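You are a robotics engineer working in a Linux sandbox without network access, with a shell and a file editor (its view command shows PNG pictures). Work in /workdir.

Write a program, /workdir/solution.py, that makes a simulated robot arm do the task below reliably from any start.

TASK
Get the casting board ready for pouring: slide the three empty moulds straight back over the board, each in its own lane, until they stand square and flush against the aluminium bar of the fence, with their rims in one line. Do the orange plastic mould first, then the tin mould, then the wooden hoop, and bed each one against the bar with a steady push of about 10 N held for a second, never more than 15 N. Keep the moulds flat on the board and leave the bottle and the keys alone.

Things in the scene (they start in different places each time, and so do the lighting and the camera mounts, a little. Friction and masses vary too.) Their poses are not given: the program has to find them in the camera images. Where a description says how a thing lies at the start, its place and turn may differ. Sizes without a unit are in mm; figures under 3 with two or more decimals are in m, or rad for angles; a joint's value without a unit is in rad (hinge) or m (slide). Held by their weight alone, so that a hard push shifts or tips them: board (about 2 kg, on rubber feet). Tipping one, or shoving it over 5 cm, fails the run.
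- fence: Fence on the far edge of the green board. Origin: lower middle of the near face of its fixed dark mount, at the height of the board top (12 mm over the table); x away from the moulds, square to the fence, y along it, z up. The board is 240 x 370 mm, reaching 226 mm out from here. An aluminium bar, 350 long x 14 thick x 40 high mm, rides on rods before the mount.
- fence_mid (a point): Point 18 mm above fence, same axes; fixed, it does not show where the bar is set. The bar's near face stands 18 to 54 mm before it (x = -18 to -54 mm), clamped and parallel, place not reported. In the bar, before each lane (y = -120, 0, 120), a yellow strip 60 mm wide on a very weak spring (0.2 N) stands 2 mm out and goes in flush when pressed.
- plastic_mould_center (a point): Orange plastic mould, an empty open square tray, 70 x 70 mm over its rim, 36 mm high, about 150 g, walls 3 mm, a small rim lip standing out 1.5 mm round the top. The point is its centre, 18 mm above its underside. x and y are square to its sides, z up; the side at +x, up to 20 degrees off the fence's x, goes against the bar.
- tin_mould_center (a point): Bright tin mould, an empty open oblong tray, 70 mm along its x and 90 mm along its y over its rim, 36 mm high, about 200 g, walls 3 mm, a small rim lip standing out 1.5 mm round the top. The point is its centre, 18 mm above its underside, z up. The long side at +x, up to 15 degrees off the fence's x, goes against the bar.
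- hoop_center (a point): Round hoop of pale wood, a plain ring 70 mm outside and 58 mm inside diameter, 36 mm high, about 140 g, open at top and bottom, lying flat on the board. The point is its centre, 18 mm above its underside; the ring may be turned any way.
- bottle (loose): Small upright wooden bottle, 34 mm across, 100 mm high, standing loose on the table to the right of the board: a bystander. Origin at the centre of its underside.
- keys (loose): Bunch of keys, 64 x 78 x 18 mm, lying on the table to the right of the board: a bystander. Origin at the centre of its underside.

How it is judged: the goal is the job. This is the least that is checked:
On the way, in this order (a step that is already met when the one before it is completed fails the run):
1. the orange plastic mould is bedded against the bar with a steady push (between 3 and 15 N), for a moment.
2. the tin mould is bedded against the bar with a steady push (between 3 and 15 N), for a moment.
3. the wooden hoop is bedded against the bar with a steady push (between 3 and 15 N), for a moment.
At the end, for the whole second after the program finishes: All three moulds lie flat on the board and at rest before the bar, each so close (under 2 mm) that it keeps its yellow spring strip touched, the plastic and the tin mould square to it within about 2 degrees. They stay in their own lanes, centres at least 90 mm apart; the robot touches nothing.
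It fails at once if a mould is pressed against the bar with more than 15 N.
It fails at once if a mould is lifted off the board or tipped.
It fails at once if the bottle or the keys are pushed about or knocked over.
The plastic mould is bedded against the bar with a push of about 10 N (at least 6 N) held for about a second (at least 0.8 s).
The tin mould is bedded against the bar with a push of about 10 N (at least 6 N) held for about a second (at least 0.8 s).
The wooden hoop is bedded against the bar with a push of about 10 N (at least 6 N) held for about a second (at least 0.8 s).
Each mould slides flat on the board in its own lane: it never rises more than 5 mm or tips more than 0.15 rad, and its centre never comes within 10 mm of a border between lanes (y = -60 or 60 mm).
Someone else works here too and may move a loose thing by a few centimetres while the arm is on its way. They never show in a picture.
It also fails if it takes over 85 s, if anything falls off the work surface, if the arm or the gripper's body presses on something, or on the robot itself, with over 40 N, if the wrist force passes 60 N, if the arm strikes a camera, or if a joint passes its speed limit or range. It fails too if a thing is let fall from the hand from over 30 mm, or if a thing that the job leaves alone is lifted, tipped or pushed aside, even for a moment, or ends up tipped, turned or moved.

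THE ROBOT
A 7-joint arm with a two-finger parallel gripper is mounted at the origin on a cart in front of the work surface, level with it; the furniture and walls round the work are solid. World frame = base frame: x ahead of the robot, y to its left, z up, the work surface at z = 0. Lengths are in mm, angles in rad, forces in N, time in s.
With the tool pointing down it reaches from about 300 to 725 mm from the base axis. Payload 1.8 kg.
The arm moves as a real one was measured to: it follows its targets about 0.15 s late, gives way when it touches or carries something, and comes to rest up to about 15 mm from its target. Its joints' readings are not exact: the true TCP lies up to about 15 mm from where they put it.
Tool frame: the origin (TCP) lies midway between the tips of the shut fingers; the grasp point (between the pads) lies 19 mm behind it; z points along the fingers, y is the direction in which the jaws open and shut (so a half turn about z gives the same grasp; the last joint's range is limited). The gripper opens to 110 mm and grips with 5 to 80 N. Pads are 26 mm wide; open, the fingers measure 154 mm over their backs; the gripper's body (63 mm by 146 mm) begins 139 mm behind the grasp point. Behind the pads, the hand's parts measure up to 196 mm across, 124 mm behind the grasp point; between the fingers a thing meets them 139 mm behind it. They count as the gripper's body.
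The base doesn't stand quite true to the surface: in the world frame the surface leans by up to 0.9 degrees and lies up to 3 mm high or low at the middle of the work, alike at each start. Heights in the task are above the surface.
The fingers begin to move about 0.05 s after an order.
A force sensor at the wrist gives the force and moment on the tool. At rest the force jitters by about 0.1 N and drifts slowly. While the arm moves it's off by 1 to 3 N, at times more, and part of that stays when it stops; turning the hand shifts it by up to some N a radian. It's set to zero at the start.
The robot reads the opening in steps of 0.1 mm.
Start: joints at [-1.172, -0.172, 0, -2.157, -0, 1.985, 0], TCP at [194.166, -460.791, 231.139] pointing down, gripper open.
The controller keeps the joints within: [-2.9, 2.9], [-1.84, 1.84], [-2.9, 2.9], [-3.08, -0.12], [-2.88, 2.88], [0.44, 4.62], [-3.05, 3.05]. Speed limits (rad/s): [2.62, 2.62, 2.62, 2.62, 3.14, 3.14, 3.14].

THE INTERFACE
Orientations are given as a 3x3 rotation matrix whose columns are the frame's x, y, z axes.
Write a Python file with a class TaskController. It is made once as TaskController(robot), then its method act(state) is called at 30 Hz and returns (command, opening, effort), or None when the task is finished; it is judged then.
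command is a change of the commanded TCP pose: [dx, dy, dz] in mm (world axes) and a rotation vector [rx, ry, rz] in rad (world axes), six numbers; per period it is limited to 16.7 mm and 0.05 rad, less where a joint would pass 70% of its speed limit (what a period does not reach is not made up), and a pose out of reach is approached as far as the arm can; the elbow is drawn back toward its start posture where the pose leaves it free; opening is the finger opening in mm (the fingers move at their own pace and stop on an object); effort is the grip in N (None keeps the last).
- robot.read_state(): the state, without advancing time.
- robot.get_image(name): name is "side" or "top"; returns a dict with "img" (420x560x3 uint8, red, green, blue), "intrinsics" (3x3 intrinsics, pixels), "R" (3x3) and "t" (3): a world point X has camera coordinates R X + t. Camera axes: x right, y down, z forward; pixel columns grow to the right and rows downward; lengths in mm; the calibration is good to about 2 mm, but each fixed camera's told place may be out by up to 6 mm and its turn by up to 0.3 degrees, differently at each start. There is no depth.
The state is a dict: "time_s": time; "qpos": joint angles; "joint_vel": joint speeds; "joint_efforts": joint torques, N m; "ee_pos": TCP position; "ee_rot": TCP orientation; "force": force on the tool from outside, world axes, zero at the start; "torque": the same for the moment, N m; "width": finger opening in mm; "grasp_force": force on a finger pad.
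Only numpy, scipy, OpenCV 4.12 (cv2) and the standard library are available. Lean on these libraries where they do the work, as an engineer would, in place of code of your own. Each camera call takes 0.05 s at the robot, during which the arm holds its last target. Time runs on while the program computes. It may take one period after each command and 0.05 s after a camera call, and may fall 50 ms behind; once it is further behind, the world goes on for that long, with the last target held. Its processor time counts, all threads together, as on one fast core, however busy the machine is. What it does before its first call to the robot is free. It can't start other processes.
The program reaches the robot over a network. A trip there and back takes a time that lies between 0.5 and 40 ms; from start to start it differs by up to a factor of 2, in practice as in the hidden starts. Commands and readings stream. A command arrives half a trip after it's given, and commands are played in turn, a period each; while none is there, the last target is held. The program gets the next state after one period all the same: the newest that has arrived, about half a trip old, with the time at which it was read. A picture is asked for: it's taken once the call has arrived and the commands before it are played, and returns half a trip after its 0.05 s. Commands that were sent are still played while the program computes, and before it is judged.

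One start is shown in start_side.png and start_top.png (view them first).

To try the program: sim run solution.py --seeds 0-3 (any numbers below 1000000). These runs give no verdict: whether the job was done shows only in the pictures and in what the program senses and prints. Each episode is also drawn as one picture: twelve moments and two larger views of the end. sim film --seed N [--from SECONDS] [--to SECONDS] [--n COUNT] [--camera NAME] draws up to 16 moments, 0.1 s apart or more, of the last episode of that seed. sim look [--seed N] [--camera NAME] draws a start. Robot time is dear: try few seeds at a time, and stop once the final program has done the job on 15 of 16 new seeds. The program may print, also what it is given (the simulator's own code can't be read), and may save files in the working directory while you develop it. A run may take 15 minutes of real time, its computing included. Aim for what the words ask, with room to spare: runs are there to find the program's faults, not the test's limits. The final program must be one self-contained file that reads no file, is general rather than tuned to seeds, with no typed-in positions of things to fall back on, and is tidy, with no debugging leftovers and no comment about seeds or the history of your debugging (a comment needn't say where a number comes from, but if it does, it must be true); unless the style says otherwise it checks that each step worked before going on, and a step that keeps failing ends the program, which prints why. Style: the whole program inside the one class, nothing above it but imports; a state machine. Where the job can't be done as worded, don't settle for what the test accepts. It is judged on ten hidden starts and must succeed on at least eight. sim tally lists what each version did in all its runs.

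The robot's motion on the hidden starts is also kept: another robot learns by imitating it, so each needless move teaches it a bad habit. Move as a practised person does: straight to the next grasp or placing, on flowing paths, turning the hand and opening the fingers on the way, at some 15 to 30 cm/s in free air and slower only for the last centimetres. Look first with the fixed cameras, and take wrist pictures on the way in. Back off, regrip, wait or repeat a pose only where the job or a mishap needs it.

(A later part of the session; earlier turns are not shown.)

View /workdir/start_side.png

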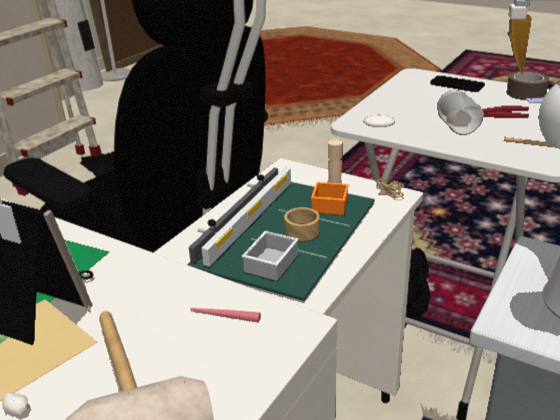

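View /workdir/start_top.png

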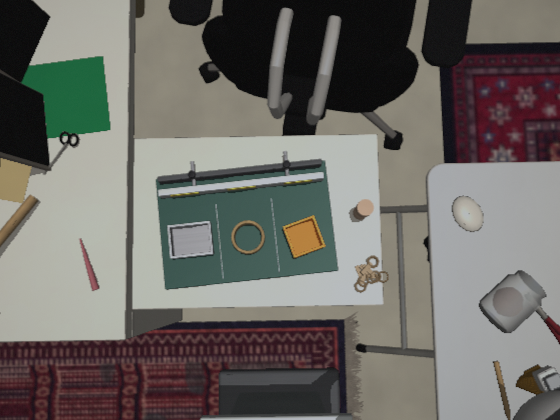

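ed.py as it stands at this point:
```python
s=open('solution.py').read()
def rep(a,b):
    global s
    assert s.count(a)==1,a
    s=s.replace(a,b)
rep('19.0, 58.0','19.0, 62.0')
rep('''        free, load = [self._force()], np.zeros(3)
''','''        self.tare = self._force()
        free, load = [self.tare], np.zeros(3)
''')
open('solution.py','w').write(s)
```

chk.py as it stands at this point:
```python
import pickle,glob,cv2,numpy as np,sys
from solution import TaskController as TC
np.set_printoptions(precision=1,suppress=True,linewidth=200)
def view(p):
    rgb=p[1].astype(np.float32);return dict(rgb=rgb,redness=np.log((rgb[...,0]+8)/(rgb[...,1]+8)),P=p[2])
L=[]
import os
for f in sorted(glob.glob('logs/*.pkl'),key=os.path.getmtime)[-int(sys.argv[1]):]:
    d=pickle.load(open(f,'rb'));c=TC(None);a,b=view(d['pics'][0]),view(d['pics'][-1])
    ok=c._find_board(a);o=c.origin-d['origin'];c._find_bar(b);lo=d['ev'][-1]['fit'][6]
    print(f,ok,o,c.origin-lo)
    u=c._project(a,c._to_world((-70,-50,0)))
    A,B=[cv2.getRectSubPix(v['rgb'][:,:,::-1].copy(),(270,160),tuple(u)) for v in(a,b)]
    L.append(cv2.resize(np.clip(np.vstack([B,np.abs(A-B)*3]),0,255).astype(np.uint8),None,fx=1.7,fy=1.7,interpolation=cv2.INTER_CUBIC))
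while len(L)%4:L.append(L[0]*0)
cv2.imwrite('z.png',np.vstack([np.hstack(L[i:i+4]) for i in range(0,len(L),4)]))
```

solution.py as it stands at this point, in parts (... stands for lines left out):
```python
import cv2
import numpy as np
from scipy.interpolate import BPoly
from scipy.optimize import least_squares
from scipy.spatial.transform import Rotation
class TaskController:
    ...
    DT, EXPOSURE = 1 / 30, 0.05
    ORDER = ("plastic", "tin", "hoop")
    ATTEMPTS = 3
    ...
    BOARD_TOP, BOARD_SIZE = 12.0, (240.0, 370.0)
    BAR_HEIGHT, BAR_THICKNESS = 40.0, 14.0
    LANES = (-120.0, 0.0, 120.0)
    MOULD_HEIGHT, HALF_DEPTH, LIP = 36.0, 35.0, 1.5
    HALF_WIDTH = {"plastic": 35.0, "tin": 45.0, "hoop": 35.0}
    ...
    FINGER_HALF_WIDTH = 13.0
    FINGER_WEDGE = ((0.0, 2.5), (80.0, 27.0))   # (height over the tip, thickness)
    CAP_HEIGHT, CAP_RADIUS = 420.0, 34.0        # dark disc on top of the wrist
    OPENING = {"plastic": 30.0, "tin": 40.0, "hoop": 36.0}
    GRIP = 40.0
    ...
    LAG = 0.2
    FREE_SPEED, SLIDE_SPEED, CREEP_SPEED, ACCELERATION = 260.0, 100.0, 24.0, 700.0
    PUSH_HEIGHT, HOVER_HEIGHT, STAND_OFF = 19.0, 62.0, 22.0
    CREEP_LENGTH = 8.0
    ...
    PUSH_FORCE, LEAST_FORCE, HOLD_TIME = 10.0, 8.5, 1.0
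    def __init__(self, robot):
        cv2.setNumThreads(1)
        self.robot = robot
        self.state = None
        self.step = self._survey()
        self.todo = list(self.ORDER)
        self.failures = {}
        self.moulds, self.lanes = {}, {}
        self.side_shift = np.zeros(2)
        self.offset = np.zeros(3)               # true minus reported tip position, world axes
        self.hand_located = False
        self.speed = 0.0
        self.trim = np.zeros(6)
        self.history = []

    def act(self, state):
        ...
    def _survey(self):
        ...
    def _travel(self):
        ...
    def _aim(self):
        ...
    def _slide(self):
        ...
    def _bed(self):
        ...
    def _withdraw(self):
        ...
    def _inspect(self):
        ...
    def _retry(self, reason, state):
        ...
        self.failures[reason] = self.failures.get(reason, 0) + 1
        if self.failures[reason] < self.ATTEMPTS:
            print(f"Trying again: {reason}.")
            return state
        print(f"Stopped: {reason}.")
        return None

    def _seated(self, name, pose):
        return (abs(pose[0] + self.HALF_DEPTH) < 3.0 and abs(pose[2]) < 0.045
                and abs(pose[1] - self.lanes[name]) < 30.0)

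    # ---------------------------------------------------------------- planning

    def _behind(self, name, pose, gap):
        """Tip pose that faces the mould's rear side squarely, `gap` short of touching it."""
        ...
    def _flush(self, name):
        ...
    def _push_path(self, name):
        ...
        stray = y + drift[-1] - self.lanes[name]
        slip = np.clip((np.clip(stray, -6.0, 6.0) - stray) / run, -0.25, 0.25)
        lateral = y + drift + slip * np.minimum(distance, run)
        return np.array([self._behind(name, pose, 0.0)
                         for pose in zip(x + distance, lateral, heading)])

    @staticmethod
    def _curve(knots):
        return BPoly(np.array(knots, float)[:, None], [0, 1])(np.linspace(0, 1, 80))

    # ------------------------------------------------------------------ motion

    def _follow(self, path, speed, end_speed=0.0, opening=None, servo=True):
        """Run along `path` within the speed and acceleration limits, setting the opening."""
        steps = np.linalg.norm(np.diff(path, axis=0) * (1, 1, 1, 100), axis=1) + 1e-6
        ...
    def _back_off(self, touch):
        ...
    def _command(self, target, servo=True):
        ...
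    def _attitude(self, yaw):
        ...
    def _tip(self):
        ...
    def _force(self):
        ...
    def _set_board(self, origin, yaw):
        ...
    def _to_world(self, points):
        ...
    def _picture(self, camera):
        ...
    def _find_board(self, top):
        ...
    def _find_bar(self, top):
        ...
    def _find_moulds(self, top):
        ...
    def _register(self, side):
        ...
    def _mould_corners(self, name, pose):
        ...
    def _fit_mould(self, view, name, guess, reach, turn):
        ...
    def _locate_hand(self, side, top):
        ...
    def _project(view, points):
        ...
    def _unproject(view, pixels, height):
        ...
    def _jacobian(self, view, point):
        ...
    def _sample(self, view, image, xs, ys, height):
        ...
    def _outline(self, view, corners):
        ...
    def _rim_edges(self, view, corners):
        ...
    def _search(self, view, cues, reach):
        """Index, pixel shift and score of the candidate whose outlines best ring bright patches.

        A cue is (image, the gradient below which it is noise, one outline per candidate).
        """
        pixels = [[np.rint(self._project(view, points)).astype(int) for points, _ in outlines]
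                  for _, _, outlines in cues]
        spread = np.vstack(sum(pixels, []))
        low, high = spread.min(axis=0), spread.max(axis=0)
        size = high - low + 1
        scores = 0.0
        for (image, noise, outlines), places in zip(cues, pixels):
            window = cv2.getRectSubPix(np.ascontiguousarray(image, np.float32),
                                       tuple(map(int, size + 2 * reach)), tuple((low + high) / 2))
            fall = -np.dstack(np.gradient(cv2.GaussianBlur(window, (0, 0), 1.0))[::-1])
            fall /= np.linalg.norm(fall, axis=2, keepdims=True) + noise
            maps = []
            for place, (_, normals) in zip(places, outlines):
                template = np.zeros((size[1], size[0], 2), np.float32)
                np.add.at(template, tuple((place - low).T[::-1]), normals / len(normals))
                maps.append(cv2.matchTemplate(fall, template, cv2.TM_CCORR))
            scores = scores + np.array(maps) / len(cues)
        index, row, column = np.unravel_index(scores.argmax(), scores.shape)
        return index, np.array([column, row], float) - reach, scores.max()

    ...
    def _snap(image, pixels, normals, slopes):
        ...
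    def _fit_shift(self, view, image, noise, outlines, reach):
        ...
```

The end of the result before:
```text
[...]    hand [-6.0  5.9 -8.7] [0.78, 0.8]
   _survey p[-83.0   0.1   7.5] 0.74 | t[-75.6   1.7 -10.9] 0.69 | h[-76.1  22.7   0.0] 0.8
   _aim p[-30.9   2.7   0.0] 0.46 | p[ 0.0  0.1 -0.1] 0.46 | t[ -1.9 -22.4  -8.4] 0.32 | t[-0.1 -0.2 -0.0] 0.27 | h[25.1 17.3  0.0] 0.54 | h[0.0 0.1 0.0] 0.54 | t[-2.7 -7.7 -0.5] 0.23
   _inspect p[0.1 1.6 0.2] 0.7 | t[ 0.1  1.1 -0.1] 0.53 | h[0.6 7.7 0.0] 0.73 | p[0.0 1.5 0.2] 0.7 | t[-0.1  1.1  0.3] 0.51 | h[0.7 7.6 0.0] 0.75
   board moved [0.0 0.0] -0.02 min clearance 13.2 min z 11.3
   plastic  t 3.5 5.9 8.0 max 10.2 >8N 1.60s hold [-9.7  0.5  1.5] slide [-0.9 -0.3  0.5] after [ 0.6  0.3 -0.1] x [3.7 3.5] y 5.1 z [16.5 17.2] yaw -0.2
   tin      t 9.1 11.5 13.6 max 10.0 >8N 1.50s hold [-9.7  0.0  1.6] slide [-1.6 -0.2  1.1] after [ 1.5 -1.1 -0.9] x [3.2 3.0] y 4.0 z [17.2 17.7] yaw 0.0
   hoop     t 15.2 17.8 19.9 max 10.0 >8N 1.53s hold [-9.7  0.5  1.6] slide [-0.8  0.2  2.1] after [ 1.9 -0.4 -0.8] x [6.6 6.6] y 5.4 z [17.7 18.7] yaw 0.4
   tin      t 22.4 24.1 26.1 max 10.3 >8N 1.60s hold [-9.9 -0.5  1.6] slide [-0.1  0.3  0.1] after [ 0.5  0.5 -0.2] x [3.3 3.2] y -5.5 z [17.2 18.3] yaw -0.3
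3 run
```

```bash
cd /workdir; cat > chk2.py <<'E'
import pickle,glob,cv2,numpy as np,sys,re
src=open('solution.py').read().replace("        index, row, column = np.unravel","        self.S=scores\n        index, row, column = np.unravel")
ns={};exec(src,ns);TC=ns['TaskController']
def view(p):
    rgb=p[1].astype(np.float32);return dict(rgb=rgb,redness=np.log((rgb[...,0]+8)/(rgb[...,1]+8)),P=p[2])
R={}
for f in sorted(glob.glob('logs/*.pkl')):
    d=pickle.load(open(f,'rb'));c=TC(None);a=view(d['pics'][0]);c._find_board(a);c._find_moulds(a);seen=set()
    for p in d['pics']:
        if p[0]=='side' and p[4]=='_aim' and p[6][0] not in seen:
            n=p[6][0];seen.add(n);c._fit_mould(view(p),n,c.moulds[n],55,.42);S=c.S.max(0);_,m,_,l=cv2.minMaxLoc(S.copy());S=S.copy();cv2.circle(S,l,5,0,-1)
            R.setdefault(n,[]).append((round(m,2),round(float(S.max()),2)))
for n,v in R.items(): print(n,sorted(v))
E
python3 chk2.py
```

```text
plastic [(0.45, 0.29), (0.49, 0.25), (0.5, 0.26), (0.54, 0.24), (0.54, 0.29), (0.54, 0.34), (0.55, 0.26), (0.56, 0.22), (0.59, 0.26), (0.59, 0.31), (0.68, 0.31), (0.69, 0.33), (0.71, 0.29), (0.72, 0.32), (0.73, 0.3)]
tin [(0.33, 0.22), (0.34, 0.24), (0.36, 0.2), (0.37, 0.24), (0.41, 0.26), (0.43, 0.25), (0.45, 0.29), (0.46, 0.31), (0.56, 0.28), (0.58, 0.25), (0.58, 0.32), (0.59, 0.24), (0.61, 0.28), (0.62, 0.27), (0.66, 0.34)]
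hoop [(0.35, 0.18), (0.49, 0.19), (0.53, 0.2), (0.54, 0.18), (0.57, 0.18), (0.57, 0.2), (0.59, 0.2), (0.64, 0.19), (0.65, 0.2), (0.66, 0.19), (0.68, 0.15), (0.7, 0.19), (0.72, 0.22), (0.74, 0.22), (0.78, 0.18)]
```

```bash
cd /workdir; cat > ed.py <<'E'
s=open('solution.py').read()
def rep(a,b):
    global s
    assert s.count(a)==1,a
    s=s.replace(a,b)
rep('''        index, row, column = np.unravel''','''        bump = np.exp(-0.5 * (np.arange(-reach, reach + 1) / 4.0) ** 2)
        scores += 0.06 * np.outer(bump, bump)       # in a close call, the thing has not moved
        index, row, column = np.unravel''')
rep('< 3.0 and abs(pose[2]) < 0.045','< 2.0 and abs(pose[2]) < 0.03')
rep('''        self.speed = 0.0
        self.trim''','''        self.origin = self.axes = self.board_yaw = self.near_edge = None
        self.target = self.sent = self.opening = None
        self.tare = np.zeros(3)                 # force reading in free air, board axes
        self.speed = 0.0
        self.trim''')
rep('''    def _seated(self, name, pose):
''','''    def _seated(self, name, pose):
        """Whether the pose is flush, square and before the lane's spring strip."""
''')
rep('''    def _curve(knots):
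''','''    def _curve(knots):
        """Poses along the Bezier curve with these control poses."""
''')
open('solution.py','w').write(s)
E
python3 ed.py; python3 - <<'E'
import pickle,glob,numpy as np,cv2
from solution import TaskController as TC
for f in sorted(glob.glob('logs/*.pkl')):
    p=pickle.load(open(f,'rb'))['pics'][0];rgb=p[1].astype(np.float32);v=dict(rgb=rgb,redness=np.log((rgb[...,0]+8)/(rgb[...,1]+8)),P=p[2])
    c=TC(None);c._find_board(v);r=cv2.blur(v['redness'],(3,3))
    print(np.round([c._sample(v,r,np.array([c.near_edge+7]),np.r_[-170:-70,-50:50,70:170.],0).max(),c._sample(v,r,np.arange(-150,0.),np.array([-200.,200]),-12).min()],2),end=' ')
E
echo; cat solution.py
```

```text
[-0.28 -0.03] [-0.35  0.02] [-0.26 -0.04] [-0.24  0.01] [-0.21  0.01] [-0.23 -0.01] [-0.28 -0.01] [-0.24 -0.  ] [-0.29  0.  ] [-0.38  0.01] [-0.3  -0.01] [-0.3  -0.01] [-0.29  0.02] [-0.3 -0. ] [-0.34 -0.02] 
import cv2
import numpy as np
from scipy.interpolate import BPoly
from scipy.optimize import least_squares
from scipy.spatial.transform import Rotation


class TaskController:
    """Slides three moulds against the fence bar with two slightly parted fingers.

    States: survey -> (travel -> aim -> slide -> bed) per mould -> withdraw -> inspect.
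    Each state is a generator that yields commands and returns the next state.

    Board frame: origin on the board top below the middle of the bar's near face,
    x into the bar, y along it, z up.  Poses in it are (x, y, yaw) for a mould and
    (x, y, z, yaw) for the finger tips.  Units are mm, rad, N and s.
    """

    DT, EXPOSURE = 1 / 30, 0.05
    ORDER = ("plastic", "tin", "hoop")
    ATTEMPTS = 3

    # Scene
    BOARD_TOP, BOARD_SIZE = 12.0, (240.0, 370.0)
    BAR_HEIGHT, BAR_THICKNESS = 40.0, 14.0
    LANES = (-120.0, 0.0, 120.0)
    MOULD_HEIGHT, HALF_DEPTH, LIP = 36.0, 35.0, 1.5
    HALF_WIDTH = {"plastic": 35.0, "tin": 45.0, "hoop": 35.0}

    # Hand
    FINGER_HALF_WIDTH = 13.0
    FINGER_WEDGE = ((0.0, 2.5), (80.0, 27.0))   # (height over the tip, thickness)
    CAP_HEIGHT, CAP_RADIUS = 420.0, 34.0        # dark disc on top of the wrist
    OPENING = {"plastic": 30.0, "tin": 40.0, "hoop": 36.0}
    GRIP = 40.0

    # Motion
    LAG = 0.2
    FREE_SPEED, SLIDE_SPEED, CREEP_SPEED, ACCELERATION = 260.0, 100.0, 24.0, 700.0
    PUSH_HEIGHT, HOVER_HEIGHT, STAND_OFF = 19.0, 62.0, 22.0
    CREEP_LENGTH = 8.0

    # Bedding
    PUSH_FORCE, LEAST_FORCE, HOLD_TIME = 10.0, 8.5, 1.0

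    def __init__(self, robot):
        cv2.setNumThreads(1)
        self.robot = robot
        self.state = None
        self.step = self._survey()
        self.todo = list(self.ORDER)
        self.failures = {}
        self.moulds, self.lanes = {}, {}
        self.side_shift = np.zeros(2)
        self.offset = np.zeros(3)               # true minus reported tip position, world axes
        self.hand_located = False
        self.origin = self.axes = self.board_yaw = self.near_edge = None
        self.target = self.sent = self.opening = None
        self.tare = np.zeros(3)                 # force reading in free air, board axes
        self.speed = 0.0
        self.trim = np.zeros(6)
        self.history = []

    def act(self, state):
        self.state = state
        while self.step is not None:
            try:
                return next(self.step)
            except StopIteration as finished:
                self.step = finished.value() if finished.value else None
        return None

    # ------------------------------------------------------------------ states

    def _survey(self):
        """Find the board, the bar and the moulds before moving."""
        self.sent = (self.state["ee_pos"].copy(), Rotation.from_matrix(self.state["ee_rot"]))
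        for _ in range(self.ATTEMPTS):
            top, side = self._picture("top"), self._picture("side")
            if self._find_board(top) and self._find_moulds(top) and self._register(side):
                self.target = self._tip()
                self.opening = self.state["width"]
                return self._travel
            yield np.zeros(6), self.state["width"], None
        print("Stopped: the board and its three moulds were not found in the pictures.")

    def _travel(self):
        """Arc to a point above the board just behind the next mould."""
        name = self.todo[0]
        start, goal = self.target, self._behind(name, self.moulds[name], self.STAND_OFF)
        goal[2] = self.HOVER_HEIGHT
        if start[2] < self.MOULD_HEIGHT:
            knots = [start, start + (-40, 0, 0, 0), start + (-50, 0, 85, 0),
                     goal + (0, 0, 35, 0), goal]
        else:
            rise = min(60.0, 0.2 * np.linalg.norm(goal[:2] - start[:2]))
            knots = [start, goal + (0, 0, rise, 0), goal]
        end_speed = self.SLIDE_SPEED if self.hand_located else 0.0
        yield from self._follow(self._curve(knots), self.FREE_SPEED, end_speed, self.OPENING[name])
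        return self._aim

    def _aim(self):
        """See where the fingers truly are and whether the mould is still in its place."""
        name = self.todo[0]
        top = None if self.hand_located else self._picture("top")
        side = self._picture("side")
        self.hand_located = self.hand_located or self._locate_hand(side, top)
        seen = self._fit_mould(side, name, self.moulds[name], reach=55.0, turn=0.42)
        if seen is None or not self.hand_located:
            yield self._command(self.target)
            return self._retry(f"the {name} mould or the fingers cannot be seen", self._aim)
        change = seen - self.moulds[name]
        if np.hypot(*change[:2]) > 8.0 or abs(change[2]) > 0.1:
            self.moulds[name] = seen
        if np.hypot(*change[:2]) > 12.0:
            return self._retry(f"the {name} mould has been moved", self._travel)
        return self._slide

    def _slide(self):
        """Come down behind the mould and push it along its lane until it meets the bar."""
        name = self.todo[0]
        push = self._push_path(name)
        low = self._behind(name, self.moulds[name], self.STAND_OFF)
        descent = self._curve([self.target, low + (0, 0, 5, 0), low, push[0]])
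        path = np.vstack([descent, push[1:]])
        flush = self._flush(name)
        speed = np.where(path[:, 0] < flush - self.CREEP_LENGTH, self.SLIDE_SPEED, self.CREEP_SPEED)
        self.tare = self._force()
        free, load = [self.tare], np.zeros(3)
        for command in self._follow(path, speed):
            tip = self._tip()
            if tip[0] < push[0, 0] - 6.0:
                free.append(self._force())
                self.tare = np.median(free, axis=0)
            load += 0.5 * (self._force() - self.tare - load)
            if tip[0] > flush - 12.0 and -load[0] > 4.0:
                return self._bed
            if np.linalg.norm(load) > 6.5:
                break
            yield command
        yield from self._back_off(self.target)
        return self._retry(f"the {name} mould does not slide to the bar", self._travel)

    def _bed(self):
        """Press the mould against the bar with a steady force, then ease off."""
        name = self.todo[0]
        touch, began = self.target, self.state["time_s"]
        wanted, load = self.PUSH_FORCE, self._force() - self.tare
        seat, steady_since, held = None, None, False
        while not held and self.state["time_s"] - began < 4.0:
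            now, tip = self.state["time_s"], self._tip()
            load += 0.5 * (self._force() - self.tare - load)
            push = -load[0]
            if seat is None or push < 6.0:
                seat = tip[0]
            if tip[0] > seat + 1.5:                             # the board is giving way
                wanted = self.LEAST_FORCE
            if tip[0] > min(seat + 12.0, self._flush(name) + 28.0):
                break
            steady = wanted - 1.2 < push < self.PUSH_FORCE + 1.5
            steady_since = (steady_since or now) if steady else None
            held = steady_since is not None and now - steady_since > self.HOLD_TIME
            # No side load lets the mould square itself; a light downward one keeps it flat.
            error = np.array([wanted - push, load[1], load[2] - 0.15 * push, 0.0])
            velocity = np.clip(error * (4.5, 3.0, 3.0, 0.0), -30.0, 30.0)
            yield self._command(self.target + velocity * self.DT, servo=False)
        self.moulds[name] = np.array([tip[0] - self._flush(name) - self.HALF_DEPTH, tip[1], 0.0])
        yield from self._back_off(touch)
        if not held or seat < self._flush(name) - 8.0:
            return self._retry(f"the {name} mould does not bed against the bar", self._travel)
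        self.todo.pop(0)
        return self._travel if self.todo else self._withdraw

    def _withdraw(self):
        """Draw the hand back and up, out of the top camera's view of the moulds."""
        start = self.target
        knots = [start, start + (-50, 0, 0, 0), start + (-130, 0, 70, 0)]
        yield from self._follow(self._curve(knots), self.FREE_SPEED)
        return self._inspect

    def _inspect(self):
        """Check from above that all three moulds stand square and flush."""
        for _ in range(round(self.LAG / self.DT)):
            yield self._command(self.target)
        top = self._picture("top")
        self._find_bar(top)
        for name in self.ORDER:
            seen = self._fit_mould(top, name, self.moulds[name], reach=45.0, turn=0.2)
            if seen is not None:
                self.moulds[name] = seen
            if seen is None or not self._seated(name, seen):
                self.todo.append(name)
        if self.todo:
            return self._retry(f"not seated at the end: {', '.join(self.todo)}", self._travel)
        print("Done: all three moulds are bedded against the bar.")

    def _retry(self, reason, state):
        """Go on to `state`, or end the program once the same thing has failed too often."""
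        self.failures[reason] = self.failures.get(reason, 0) + 1
        if self.failures[reason] < self.ATTEMPTS:
            print(f"Trying again: {reason}.")
            return state
        print(f"Stopped: {reason}.")
        return None

    def _seated(self, name, pose):
        """Whether the pose is flush, square and before the lane's spring strip."""
        return (abs(pose[0] + self.HALF_DEPTH) < 2.0 and abs(pose[2]) < 0.03
                and abs(pose[1] - self.lanes[name]) < 30.0)

    # ---------------------------------------------------------------- planning

    def _behind(self, name, pose, gap):
        """Tip pose that faces the mould's rear side squarely, `gap` short of touching it."""
        depth = self.HALF_DEPTH
        if name == "hoop":
            depth = np.sqrt(depth ** 2 - (self.OPENING[name] / 2) ** 2)
        x, y, yaw = pose
        back = depth + self.FINGER_HALF_WIDTH + gap
        return np.array([x - back * np.cos(yaw), y - back * np.sin(yaw), self.PUSH_HEIGHT, yaw])

    def _flush(self, name):
        """The tip's x when it holds the mould flush against the bar."""
        return self._behind(name, (-self.HALF_DEPTH, 0.0, 0.0), 0.0)[0]

    def _push_path(self, name):
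        """Tip poses that turn the mould square and ease it toward the middle of its lane."""
        x, y, yaw = self.moulds[name]
        run = max(-self.HALF_DEPTH - x, 1.0)
        distance = np.arange(0.0, run + 30.0, 1.0)
        heading = yaw * np.clip(1 - distance / max(0.8 * run, 10.0), 0, 1)
        drift = 0.5 * np.cumsum(np.tan(heading))
        stray = y + drift[-1] - self.lanes[name]
        slip = np.clip((np.clip(stray, -6.0, 6.0) - stray) / run, -0.25, 0.25)
        lateral = y + drift + slip * np.minimum(distance, run)
        return np.array([self._behind(name, pose, 0.0)
                         for pose in zip(x + distance, lateral, heading)])

    @staticmethod
    def _curve(knots):
        """Poses along the Bezier curve with these control poses."""
        return BPoly(np.array(knots, float)[:, None], [0, 1])(np.linspace(0, 1, 80))

    # ------------------------------------------------------------------ motion

    def _follow(self, path, speed, end_speed=0.0, opening=None, servo=True):
        """Run along `path` within the speed and acceleration limits, setting the opening."""
        steps = np.linalg.norm(np.diff(path, axis=0) * (1, 1, 1, 100), axis=1) + 1e-6
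        along = np.r_[0, np.cumsum(steps)]
        limit = np.broadcast_to(speed, len(path)).copy()
        limit[[0, -1]] = self.speed, end_speed
        reachable = limit ** 2 + 2 * self.ACCELERATION * np.abs(along[:, None] - along)
        speed = np.sqrt(reachable.min(axis=1))
        times = np.r_[0, np.cumsum(2 * steps / (speed[1:] + speed[:-1]))]
        openings = (self.opening, opening or self.opening)
        for share in np.linspace(0, 1, round(times[-1] / self.DT) + 2)[1:]:
            self.opening = np.interp(share, (0.25, 0.7), openings)
            target = np.array([np.interp(share * times[-1], times, axis) for axis in path.T])
            yield self._command(target, servo)
        self.speed = end_speed

    def _back_off(self, touch):
        """Take the load off straight backward, so that the fingers cannot drag the mould up."""
        goal = np.r_[min(touch[0], self._tip()[0]) - 8.0, touch[1:]]
        yield from self._follow(self._curve([self.target, goal]), self.SLIDE_SPEED,
                                end_speed=self.SLIDE_SPEED, servo=False)

    def _command(self, target, servo=True):
        """Command a tip pose; `servo` trims out slow tracking errors across the push."""
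        now = self.state["time_s"]
        self.speed = np.linalg.norm(target[:3] - self.target[:3]) / self.DT
        self.target = target
        self.history = self.history[-15:] + [np.r_[now, target, self.speed]]
        if servo:
            past = np.array(self.history).T
            due = np.array([np.interp(now - self.LAG, past[0], axis) for axis in past[1:]])
            twist = self._attitude(due[3]) * Rotation.from_matrix(self.state["ee_rot"]).inv()
            error = np.r_[0.0, due[1:3] - self._tip()[1:3], twist.as_rotvec()]
            gain = 2.2 / (1 + (max(self.speed, due[4]) / 120.0) ** 2)
            bound = np.repeat((10.0, 0.04), 3)
            self.trim = np.clip(self.trim + gain * self.DT * error, -bound, bound)
        position = self._to_world(target[:3] + self.trim[:3]) - self.offset
        attitude = Rotation.from_rotvec(self.trim[3:]) * self._attitude(target[3])
        command = np.r_[position - self.sent[0], (attitude * self.sent[1].inv()).as_rotvec()]
        self.sent = (position, attitude)
        return command, self.opening, self.GRIP

    def _attitude(self, yaw):
        return Rotation.from_euler("xz", (np.pi, self.board_yaw + yaw))

    def _tip(self):
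        """Best estimate of the true tip pose in the board frame."""
        position = (self.state["ee_pos"] + self.offset - self.origin) @ self.axes
        heading = self.state["ee_rot"][:, 0] @ self.axes
        return np.r_[position, np.arctan2(heading[1], heading[0])]

    def _force(self):
        return self.state["force"] @ self.axes

    def _set_board(self, origin, yaw):
        self.origin, self.board_yaw = np.r_[origin[:2], self.BOARD_TOP], yaw
        self.axes = Rotation.from_euler("z", yaw).as_matrix()

    def _to_world(self, points):
        return np.asarray(points) @ self.axes.T + self.origin

    # -------------------------------------------------------- finding the scene

    def _picture(self, camera):
        """A picture with its projection matrix, its redness map and the hand's pose in it."""
        before, shot = self.state, self.robot.get_image(camera)
        self.state = after = self.robot.read_state()
        early = self.EXPOSURE / max(after["time_s"] - before["time_s"], self.EXPOSURE)
        hand = [early * before[key] + (1 - early) * after[key] for key in ("ee_pos", "ee_rot")]
        intrinsics = np.array(shot["intrinsics"], float)
        if camera == "side":
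            intrinsics[:2, 2] += self.side_shift
        rgb = shot["img"].astype(np.float32)
        return {"rgb": rgb, "redness": np.log((rgb[..., 0] + 8) / (rgb[..., 1] + 8)),
                "P": intrinsics @ np.c_[shot["R"], shot["t"]], "hand": hand}

    def _find_board(self, top):
        """Set the board frame from the green patch of the board's size and the bar on it."""
        green = (cv2.blur(top["redness"], (3, 3)) < -0.13).astype(np.uint8)
        green = cv2.morphologyEx(green, cv2.MORPH_CLOSE, np.ones((5, 5), np.uint8))
        patches, _ = cv2.findContours(green, cv2.RETR_EXTERNAL, cv2.CHAIN_APPROX_SIMPLE)
        for patch in sorted(patches, key=cv2.contourArea, reverse=True)[:5]:
            rim = self._unproject(top, patch[:, 0], self.BOARD_TOP)
            centre, size, angle = cv2.minAreaRect(rim.astype(np.float32))
            if abs(max(size) - self.BOARD_SIZE[1]) < 20 and 140 < min(size) < 260:
                break
        else:
            return False
        self._set_board(centre, np.radians((angle + 45) % 90 - 45))
        self.near_edge = -min(size) / 2
        self._find_bar(top)
        return -220 < self.near_edge < -160

    def _find_bar(self, top):
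        """Move the board frame onto the bar: a bright stripe right across the board."""
        xs, ys = self.near_edge + np.arange(155.0, 250.0, 0.5), np.arange(-165.0, 166.0, 3.0)
        gray = self._sample(top, top["rgb"].mean(axis=2), xs, ys, self.BAR_HEIGHT)
        across = np.percentile(gray, 15, axis=1)
        before, on, behind = (np.interp(xs + dx, xs, across) for dx in (-11.0, 0.0, 11.0))
        stripe = xs[np.argmax(on - np.maximum(before, behind))]
        rows = (xs > stripe) & (xs < stripe + self.BAR_THICKNESS + 2.0)
        fall = -np.gradient(cv2.GaussianBlur(gray, (1, 0), 0, sigmaY=2), axis=0)[rows]
        far_edge = np.c_[xs[rows][fall.argmax(axis=0)], ys].astype(np.float32)
        dx, dy, x, y = cv2.fitLine(far_edge, cv2.DIST_HUBER, 0, 0.01, 0.001).ravel()
        face = x - y * dx / dy - self.BAR_THICKNESS
        self._set_board(self._to_world((face, 0, 0)), self.board_yaw - np.arctan(dx / dy))
        self.near_edge -= face

    def _find_moulds(self, top):
        """Tell which mould lies in which lane, and fit each one's pose."""
        blobs = []
        for lane in self.LANES:
            xs, ys = np.arange(self.near_edge + 5, -10.0), np.arange(lane - 54, lane + 55)
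            redness = self._sample(top, top["redness"], xs, ys, 0.0)
            rows, columns = np.nonzero(redness > -0.1)
            if len(rows) < 500:
                return False
            blobs.append((len(rows), np.median(redness[rows, columns]), lane,
                          np.array([xs[rows].mean(), ys[columns].mean(), 0.0])))
        hoop, *trays = sorted(blobs, key=lambda blob: blob[0])
        tin, plastic = sorted(trays, key=lambda blob: blob[1])
        for name, (_, _, lane, guess) in zip(self.ORDER, (plastic, tin, hoop)):
            self.lanes[name] = lane
            self.moulds[name] = self._fit_mould(top, name, guess, reach=20.0, turn=0.42)
        return all(pose is not None for pose in self.moulds.values())

    def _register(self, side):
        """Shift the side camera's picture so that it agrees with the top camera on the moulds."""
        outlines = [self._outline(side, self._mould_corners(name, pose))
                    for name, pose in self.moulds.items()]
        shift = self._fit_shift(side, side["redness"], 0.03, outlines, reach=16)
        if shift is None:
            return False
        self.side_shift = self.side_shift + shift
        return True

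    def _mould_corners(self, name, pose):
        """World points whose convex hull is the mould."""
        if name == "hoop":
            angles = np.linspace(0, 2 * np.pi, 24, endpoint=False)
            rim = base = self.HALF_DEPTH * np.c_[np.cos(angles), np.sin(angles)]
        else:
            signs = np.array([(1, 1), (1, -1), (-1, -1), (-1, 1)])
            rim = signs * (self.HALF_DEPTH, self.HALF_WIDTH[name])
            base = rim - signs * self.LIP
        points = np.vstack([np.insert(rim, 2, self.MOULD_HEIGHT, 1), np.insert(base, 2, 0.0, 1)])
        cos, sin = np.cos(pose[2]), np.sin(pose[2])
        points[:, :2] = points[:, :2] @ [[cos, sin], [-sin, cos]] + pose[:2]
        return self._to_world(points)

    def _fit_mould(self, view, name, guess, reach, turn):
        """The mould's pose within `reach` of the guess and `turn` of square, or None."""
        centre = self._to_world((*guess[:2], self.MOULD_HEIGHT / 2))
        pixel = self._project(view, centre)
        pixels = int(reach * np.linalg.norm(self._jacobian(view, centre), 2))
        yaws = [0.0] if name == "hoop" else np.linspace(-turn, turn, 2 * round(turn / 0.1) + 1)
        bodies = [self._mould_corners(name, np.r_[guess[:2], yaw]) for yaw in yaws]
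        colour = -np.abs(view["redness"] - 0.03) if name == "tin" else view["redness"]
        cues = [(colour, 0.03, [self._outline(view, body) for body in bodies]),
                (view["rgb"][..., 0], 8.0, [self._rim_edges(view, body) for body in bodies])]
        best, shift, score = self._search(view, cues, pixels)
        if score < 0.2:
            return None
        found = self._unproject(view, [pixel + shift], centre[2])[0]
        pose = np.r_[(np.r_[found, 0] - self.origin) @ self.axes[:, :2], yaws[best]]
        free = 2 if name == "hoop" else 3
        for _ in range(2):
            points, normals = self._outline(view, self._mould_corners(name, pose))
            arms = points - self._to_world((*pose[:2], 0))
            motions = (self.axes[:, 0], self.axes[:, 1], np.cross((0, 0, 1), arms))
            flow = [self._project(view, points + 1e-3 * motion) - self._project(view, points)
                    for motion in motions[:free]]
            slopes = 1e3 * np.einsum("kni,ni->nk", flow, normals)
            pose[:free] += self._snap(colour, self._project(view, points), normals, slopes)
        return pose

    # --------------------------------------------------------- finding the hand

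    def _locate_hand(self, side, top):
        """Measure the tip offset from the fingers (side view) and the wrist cap (top view)."""
        (tip, axes), gap = side["hand"], self.state["width"] / 2
        fingers = [tip + np.array([(x * self.FINGER_HALF_WIDTH, y * (gap + back * thickness), -up)
                                   for up, thickness in self.FINGER_WEDGE
                                   for x in (-1, 1) for back in (0, 1)]) @ axes.T
                   for y in (-1, 1)]
        outlines = []
        for finger, other in (fingers, fingers[::-1]):
            points, normals = self._outline(side, finger)
            cover = cv2.convexHull(self._project(side, other).astype(np.float32))
            clear = [cv2.pointPolygonTest(cover, tuple(p), True) < -1.5
                     for p in self._project(side, points)]
            keep = np.array(clear) & ((tip - points) @ axes[:, 2] < 70.0)
            outlines.append((points[keep], normals[keep]))
        u, v = self._project(side, tip - 55.0 * axes[:, 2]).astype(int)
        patch = np.s_[v - 10:v + 11, u - 14:u + 15]
        ochre = side["rgb"][patch][np.abs(side["redness"][patch] - 0.3) < 0.18]
        if len(ochre) < 50:
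            return False
        likeness = -cv2.sqrt(cv2.transform((side["rgb"] - np.median(ochre, axis=0)) ** 2,
                                           np.ones((1, 3))))
        shift = self._fit_shift(side, likeness, 4.0, outlines, reach=16)
        if shift is None:
            return False
        # Each entry: sensitivity to the offset, reading, standard deviation.
        evidence = [(np.eye(3), np.zeros(3), (8.0, 8.0, 7.0)),
                    (self._jacobian(side, tip), shift, (0.7, 0.7))]

        tip, axes = top["hand"]
        cap = tip - self.CAP_HEIGHT * axes[:, 2]
        angles = np.linspace(0, 2 * np.pi, 32, endpoint=False)
        disc = cap + self.CAP_RADIUS * np.c_[np.cos(angles), np.sin(angles)] @ axes[:, :2].T
        shift = self._fit_shift(top, -top["rgb"][..., 1], 4.0, [self._outline(top, disc)], reach=20)
        if shift is not None:
            evidence.append((self._jacobian(top, cap), shift, (2.5, 5.0)))

        model, readings, sigmas = map(np.concatenate, zip(*evidence))
        self.offset = np.linalg.lstsq(model / sigmas[:, None], readings / sigmas, rcond=None)[0]
        moved = np.r_[self.offset @ self.axes, 0.0]
        self.target = self.target + moved
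        self.history = [entry + np.r_[0, moved, 0] for entry in self.history]
        return True

    # ---------------------------------------------------------- outline fitting

    @staticmethod
    def _project(view, points):
        image = points @ view["P"][:, :3].T + view["P"][:, 3]
        return image[..., :2] / image[..., 2:]

    @staticmethod
    def _unproject(view, pixels, height):
        """World x, y of the pixels on the level plane at `height`."""
        plane = np.c_[view["P"][:, :2], view["P"][:, 2] * height + view["P"][:, 3]]
        return cv2.perspectiveTransform(np.array([pixels], float), np.linalg.inv(plane))[0]

    def _jacobian(self, view, point):
        return (self._project(view, point + np.eye(3)) - self._project(view, point)).T

    def _sample(self, view, image, xs, ys, height):
        """The image on a grid of the board frame, one row per x."""
        grid = np.stack(np.meshgrid(xs, ys, [height], indexing="ij"), axis=-1)[:, :, 0]
        pixels = self._project(view, self._to_world(grid)).astype(np.float32)
        return cv2.remap(image, pixels, None, cv2.INTER_LINEAR)

    def _outline(self, view, corners):
        """World points along a convex body's silhouette, with their outward image normals."""
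        pixels = self._project(view, corners)
        hull = cv2.convexHull(pixels.astype(np.float32), returnPoints=False).ravel()
        sides = pixels[np.roll(hull, -1)] - pixels[hull]
        lengths = np.linalg.norm(sides, axis=1)
        ends = np.cumsum(lengths)
        along = np.arange(0.5, ends[-1], 1.5)
        side = np.searchsorted(ends, along)
        share = ((ends[side] - along) / lengths[side])[:, None]
        points = share * corners[hull[side]] + (1 - share) * corners[np.roll(hull, -1)[side]]
        return points, sides[side, ::-1] * (1, -1) / lengths[side, None]

    def _rim_edges(self, view, corners):
        """The outer and inner edge of a mould's rim, with normals pointing off the rim."""
        rim = corners[:len(corners) // 2]
        spokes = rim - rim.mean(axis=0)
        outer, outward = self._outline(view, rim + 0.01 * spokes)
        inner, inward = self._outline(view, rim - 0.15 * spokes)
        return np.vstack([outer, inner]), np.vstack([outward, -inward])

    def _search(self, view, cues, reach):
        """Index, pixel shift and score of the candidate whose outlines best ring bright patches.

        A cue is (image, the gradient below which it is noise, one outline per candidate).
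        """
        pixels = [[np.rint(self._project(view, points)).astype(int) for points, _ in outlines]
                  for _, _, outlines in cues]
        spread = np.vstack(sum(pixels, []))
        low, high = spread.min(axis=0), spread.max(axis=0)
        size = high - low + 1
        scores = 0.0
        for (image, noise, outlines), places in zip(cues, pixels):
            window = cv2.getRectSubPix(np.ascontiguousarray(image, np.float32),
                                       tuple(map(int, size + 2 * reach)), tuple((low + high) / 2))
            fall = -np.dstack(np.gradient(cv2.GaussianBlur(window, (0, 0), 1.0))[::-1])
            fall /= np.linalg.norm(fall, axis=2, keepdims=True) + noise
            maps = []
            for place, (_, normals) in zip(places, outlines):
                template = np.zeros((size[1], size[0], 2), np.float32)
                np.add.at(template, tuple((place - low).T[::-1]), normals / len(normals))
                maps.append(cv2.matchTemplate(fall, template, cv2.TM_CCORR))
            scores = scores + np.array(maps) / len(cues)
        bump = np.exp(-0.5 * (np.arange(-reach, reach + 1) / 4.0) ** 2)
        scores += 0.06 * np.outer(bump, bump)       # in a close call, the thing has not moved
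        index, row, column = np.unravel_index(scores.argmax(), scores.shape)
        return index, np.array([column, row], float) - reach, scores.max()

    @staticmethod
    def _snap(image, pixels, normals, slopes):
        """Robust parameter step that moves outline pixels onto the nearest falling edge."""
        steps = np.arange(-3.0, 3.1, 0.5)
        probes = (pixels[:, None] + steps[:, None] * normals[:, None]).astype(np.float32)
        profile = cv2.remap(np.ascontiguousarray(image, np.float32), probes, None, cv2.INTER_LINEAR)
        fall = np.maximum(profile[:, :-2] - profile[:, 2:], 0) ** 2 + 1e-12
        distance = fall @ steps[1:-1] / fall.sum(axis=1)
        strength = np.sqrt(fall.max(axis=1))
        clear = strength > 0.3 * np.percentile(strength, 70)
        slopes, distance = slopes[clear], distance[clear]
        return least_squares(lambda step: slopes @ step - distance, np.zeros(slopes.shape[1]),
                             lambda step: slopes.copy(), loss="soft_l1", f_scale=0.4,
                             x_scale="jac", max_nfev=6).x

    def _fit_shift(self, view, image, noise, outlines, reach):
        """The pixel shift that lays the outlines, taken together, on the image, or None."""
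        points, normals = map(np.vstack, zip(*outlines))
        _, shift, score = self._search(view, [(image, noise, [(points, normals)])], reach)
        if score < 0.4:
            return None
        for _ in range(2):
            shift += self._snap(image, self._project(view, points) + shift, normals, normals)
        return shift
```

```bash
cd /workdir; cat > ed.py <<'E'
s=open('solution.py').read()
def rep(a,b):
    global s
    assert s.count(a)==1,a
    s=s.replace(a,b)
rep('''        for command in self._follow(path, speed):
''','''        for command in self._follow(path, speed):
            yield command
''')
rep('''                break
            yield command
''','''                break
''')
rep('BOARD_TOP, BOARD_SIZE = 12.0, (240.0, 370.0)','BOARD_TOP, BOARD_WIDTH = 12.0, 370.0')
rep('self.BOARD_SIZE[1]','self.BOARD_WIDTH')
rep(', "tin": 45.0, "hoop": 35.0}',', "tin": 45.0}')
open('solution.py','w').write(s)
E
python3 ed.py; sim run solution.py --seeds 100-107 | grep -v printed
```

```text
seed 100: ran (20.63 s, 0.06 s of it while the program computed)
  peaks (forces smoothed over 0.04 s; joint_speed as a share of its limit): {'wrist_N': 10.18, 'joint_speed': 0.37}
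    Done: all three moulds are bedded against the bar.
seed 101: ran (19.46 s, 0.06 s of it while the program computed)
  peaks (forces smoothed over 0.04 s; joint_speed as a share of its limit): {'wrist_N': 10.38, 'joint_speed': 0.34}
    Done: all three moulds are bedded against the bar.
seed 102: ran (20.09 s, 0.06 s of it while the program computed)
  peaks (forces smoothed over 0.04 s; joint_speed as a share of its limit): {'wrist_N': 10.55, 'joint_speed': 0.33}
    Done: all three moulds are bedded against the bar.
seed 103: ran (20.83 s, 0.06 s of it while the program computed)
  peaks (forces smoothed over 0.04 s; joint_speed as a share of its limit): {'wrist_N': 10.25, 'joint_speed': 0.34}
    Done: all three moulds are bedded against the bar.
seed 104: ran (20.3 s, 0.06 s of it while the program computed)
  peaks (forces smoothed over 0.04 s; joint_speed as a share of its limit): {'wrist_N': 10.68, 'joint_speed': 0.32}
    Done: all three moulds are bedded against the bar.
seed 105: ran (21.0 s, 0.06 s of it while the program computed)
  peaks (forces smoothed over 0.04 s; joint_speed as a share of its limit): {'wrist_N': 10.65, 'joint_speed': 0.35}
    Done: all three moulds are bedded against the bar.
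seed 106: ran (20.17 s, 0.06 s of it while the program computed)
  peaks (forces smoothed over 0.04 s; joint_speed as a share of its limit): {'wrist_N': 9.87, 'joint_speed': 0.33}
    Done: all three moulds are bedded against the bar.
seed 107: ran (20.97 s, 0.06 s of it while the program computed)
  peaks (forces smoothed over 0.04 s; joint_speed as a share of its limit): {'wrist_N': 10.55, 'joint_speed': 0.36}
    Done: all three moulds are bedded against the bar.
seed 100 drawn, picture: /workdir/pics/film_39_100.png
seed 101 drawn, picture: /workdir/pics/film_39_101.png
seed 102 drawn, picture: /workdir/pics/film_39_102.png
seed 103 drawn, picture: /workdir/pics/film_39_103.png
seed 104 drawn, picture: /workdir/pics/film_39_104.png
seed 105 drawn, picture: /workdir/pics/film_39_105.png
seed 106 drawn, picture: /workdir/pics/film_39_106.png
seed 107 drawn, picture: /workdir/pics/film_39_107.png
8 run
```

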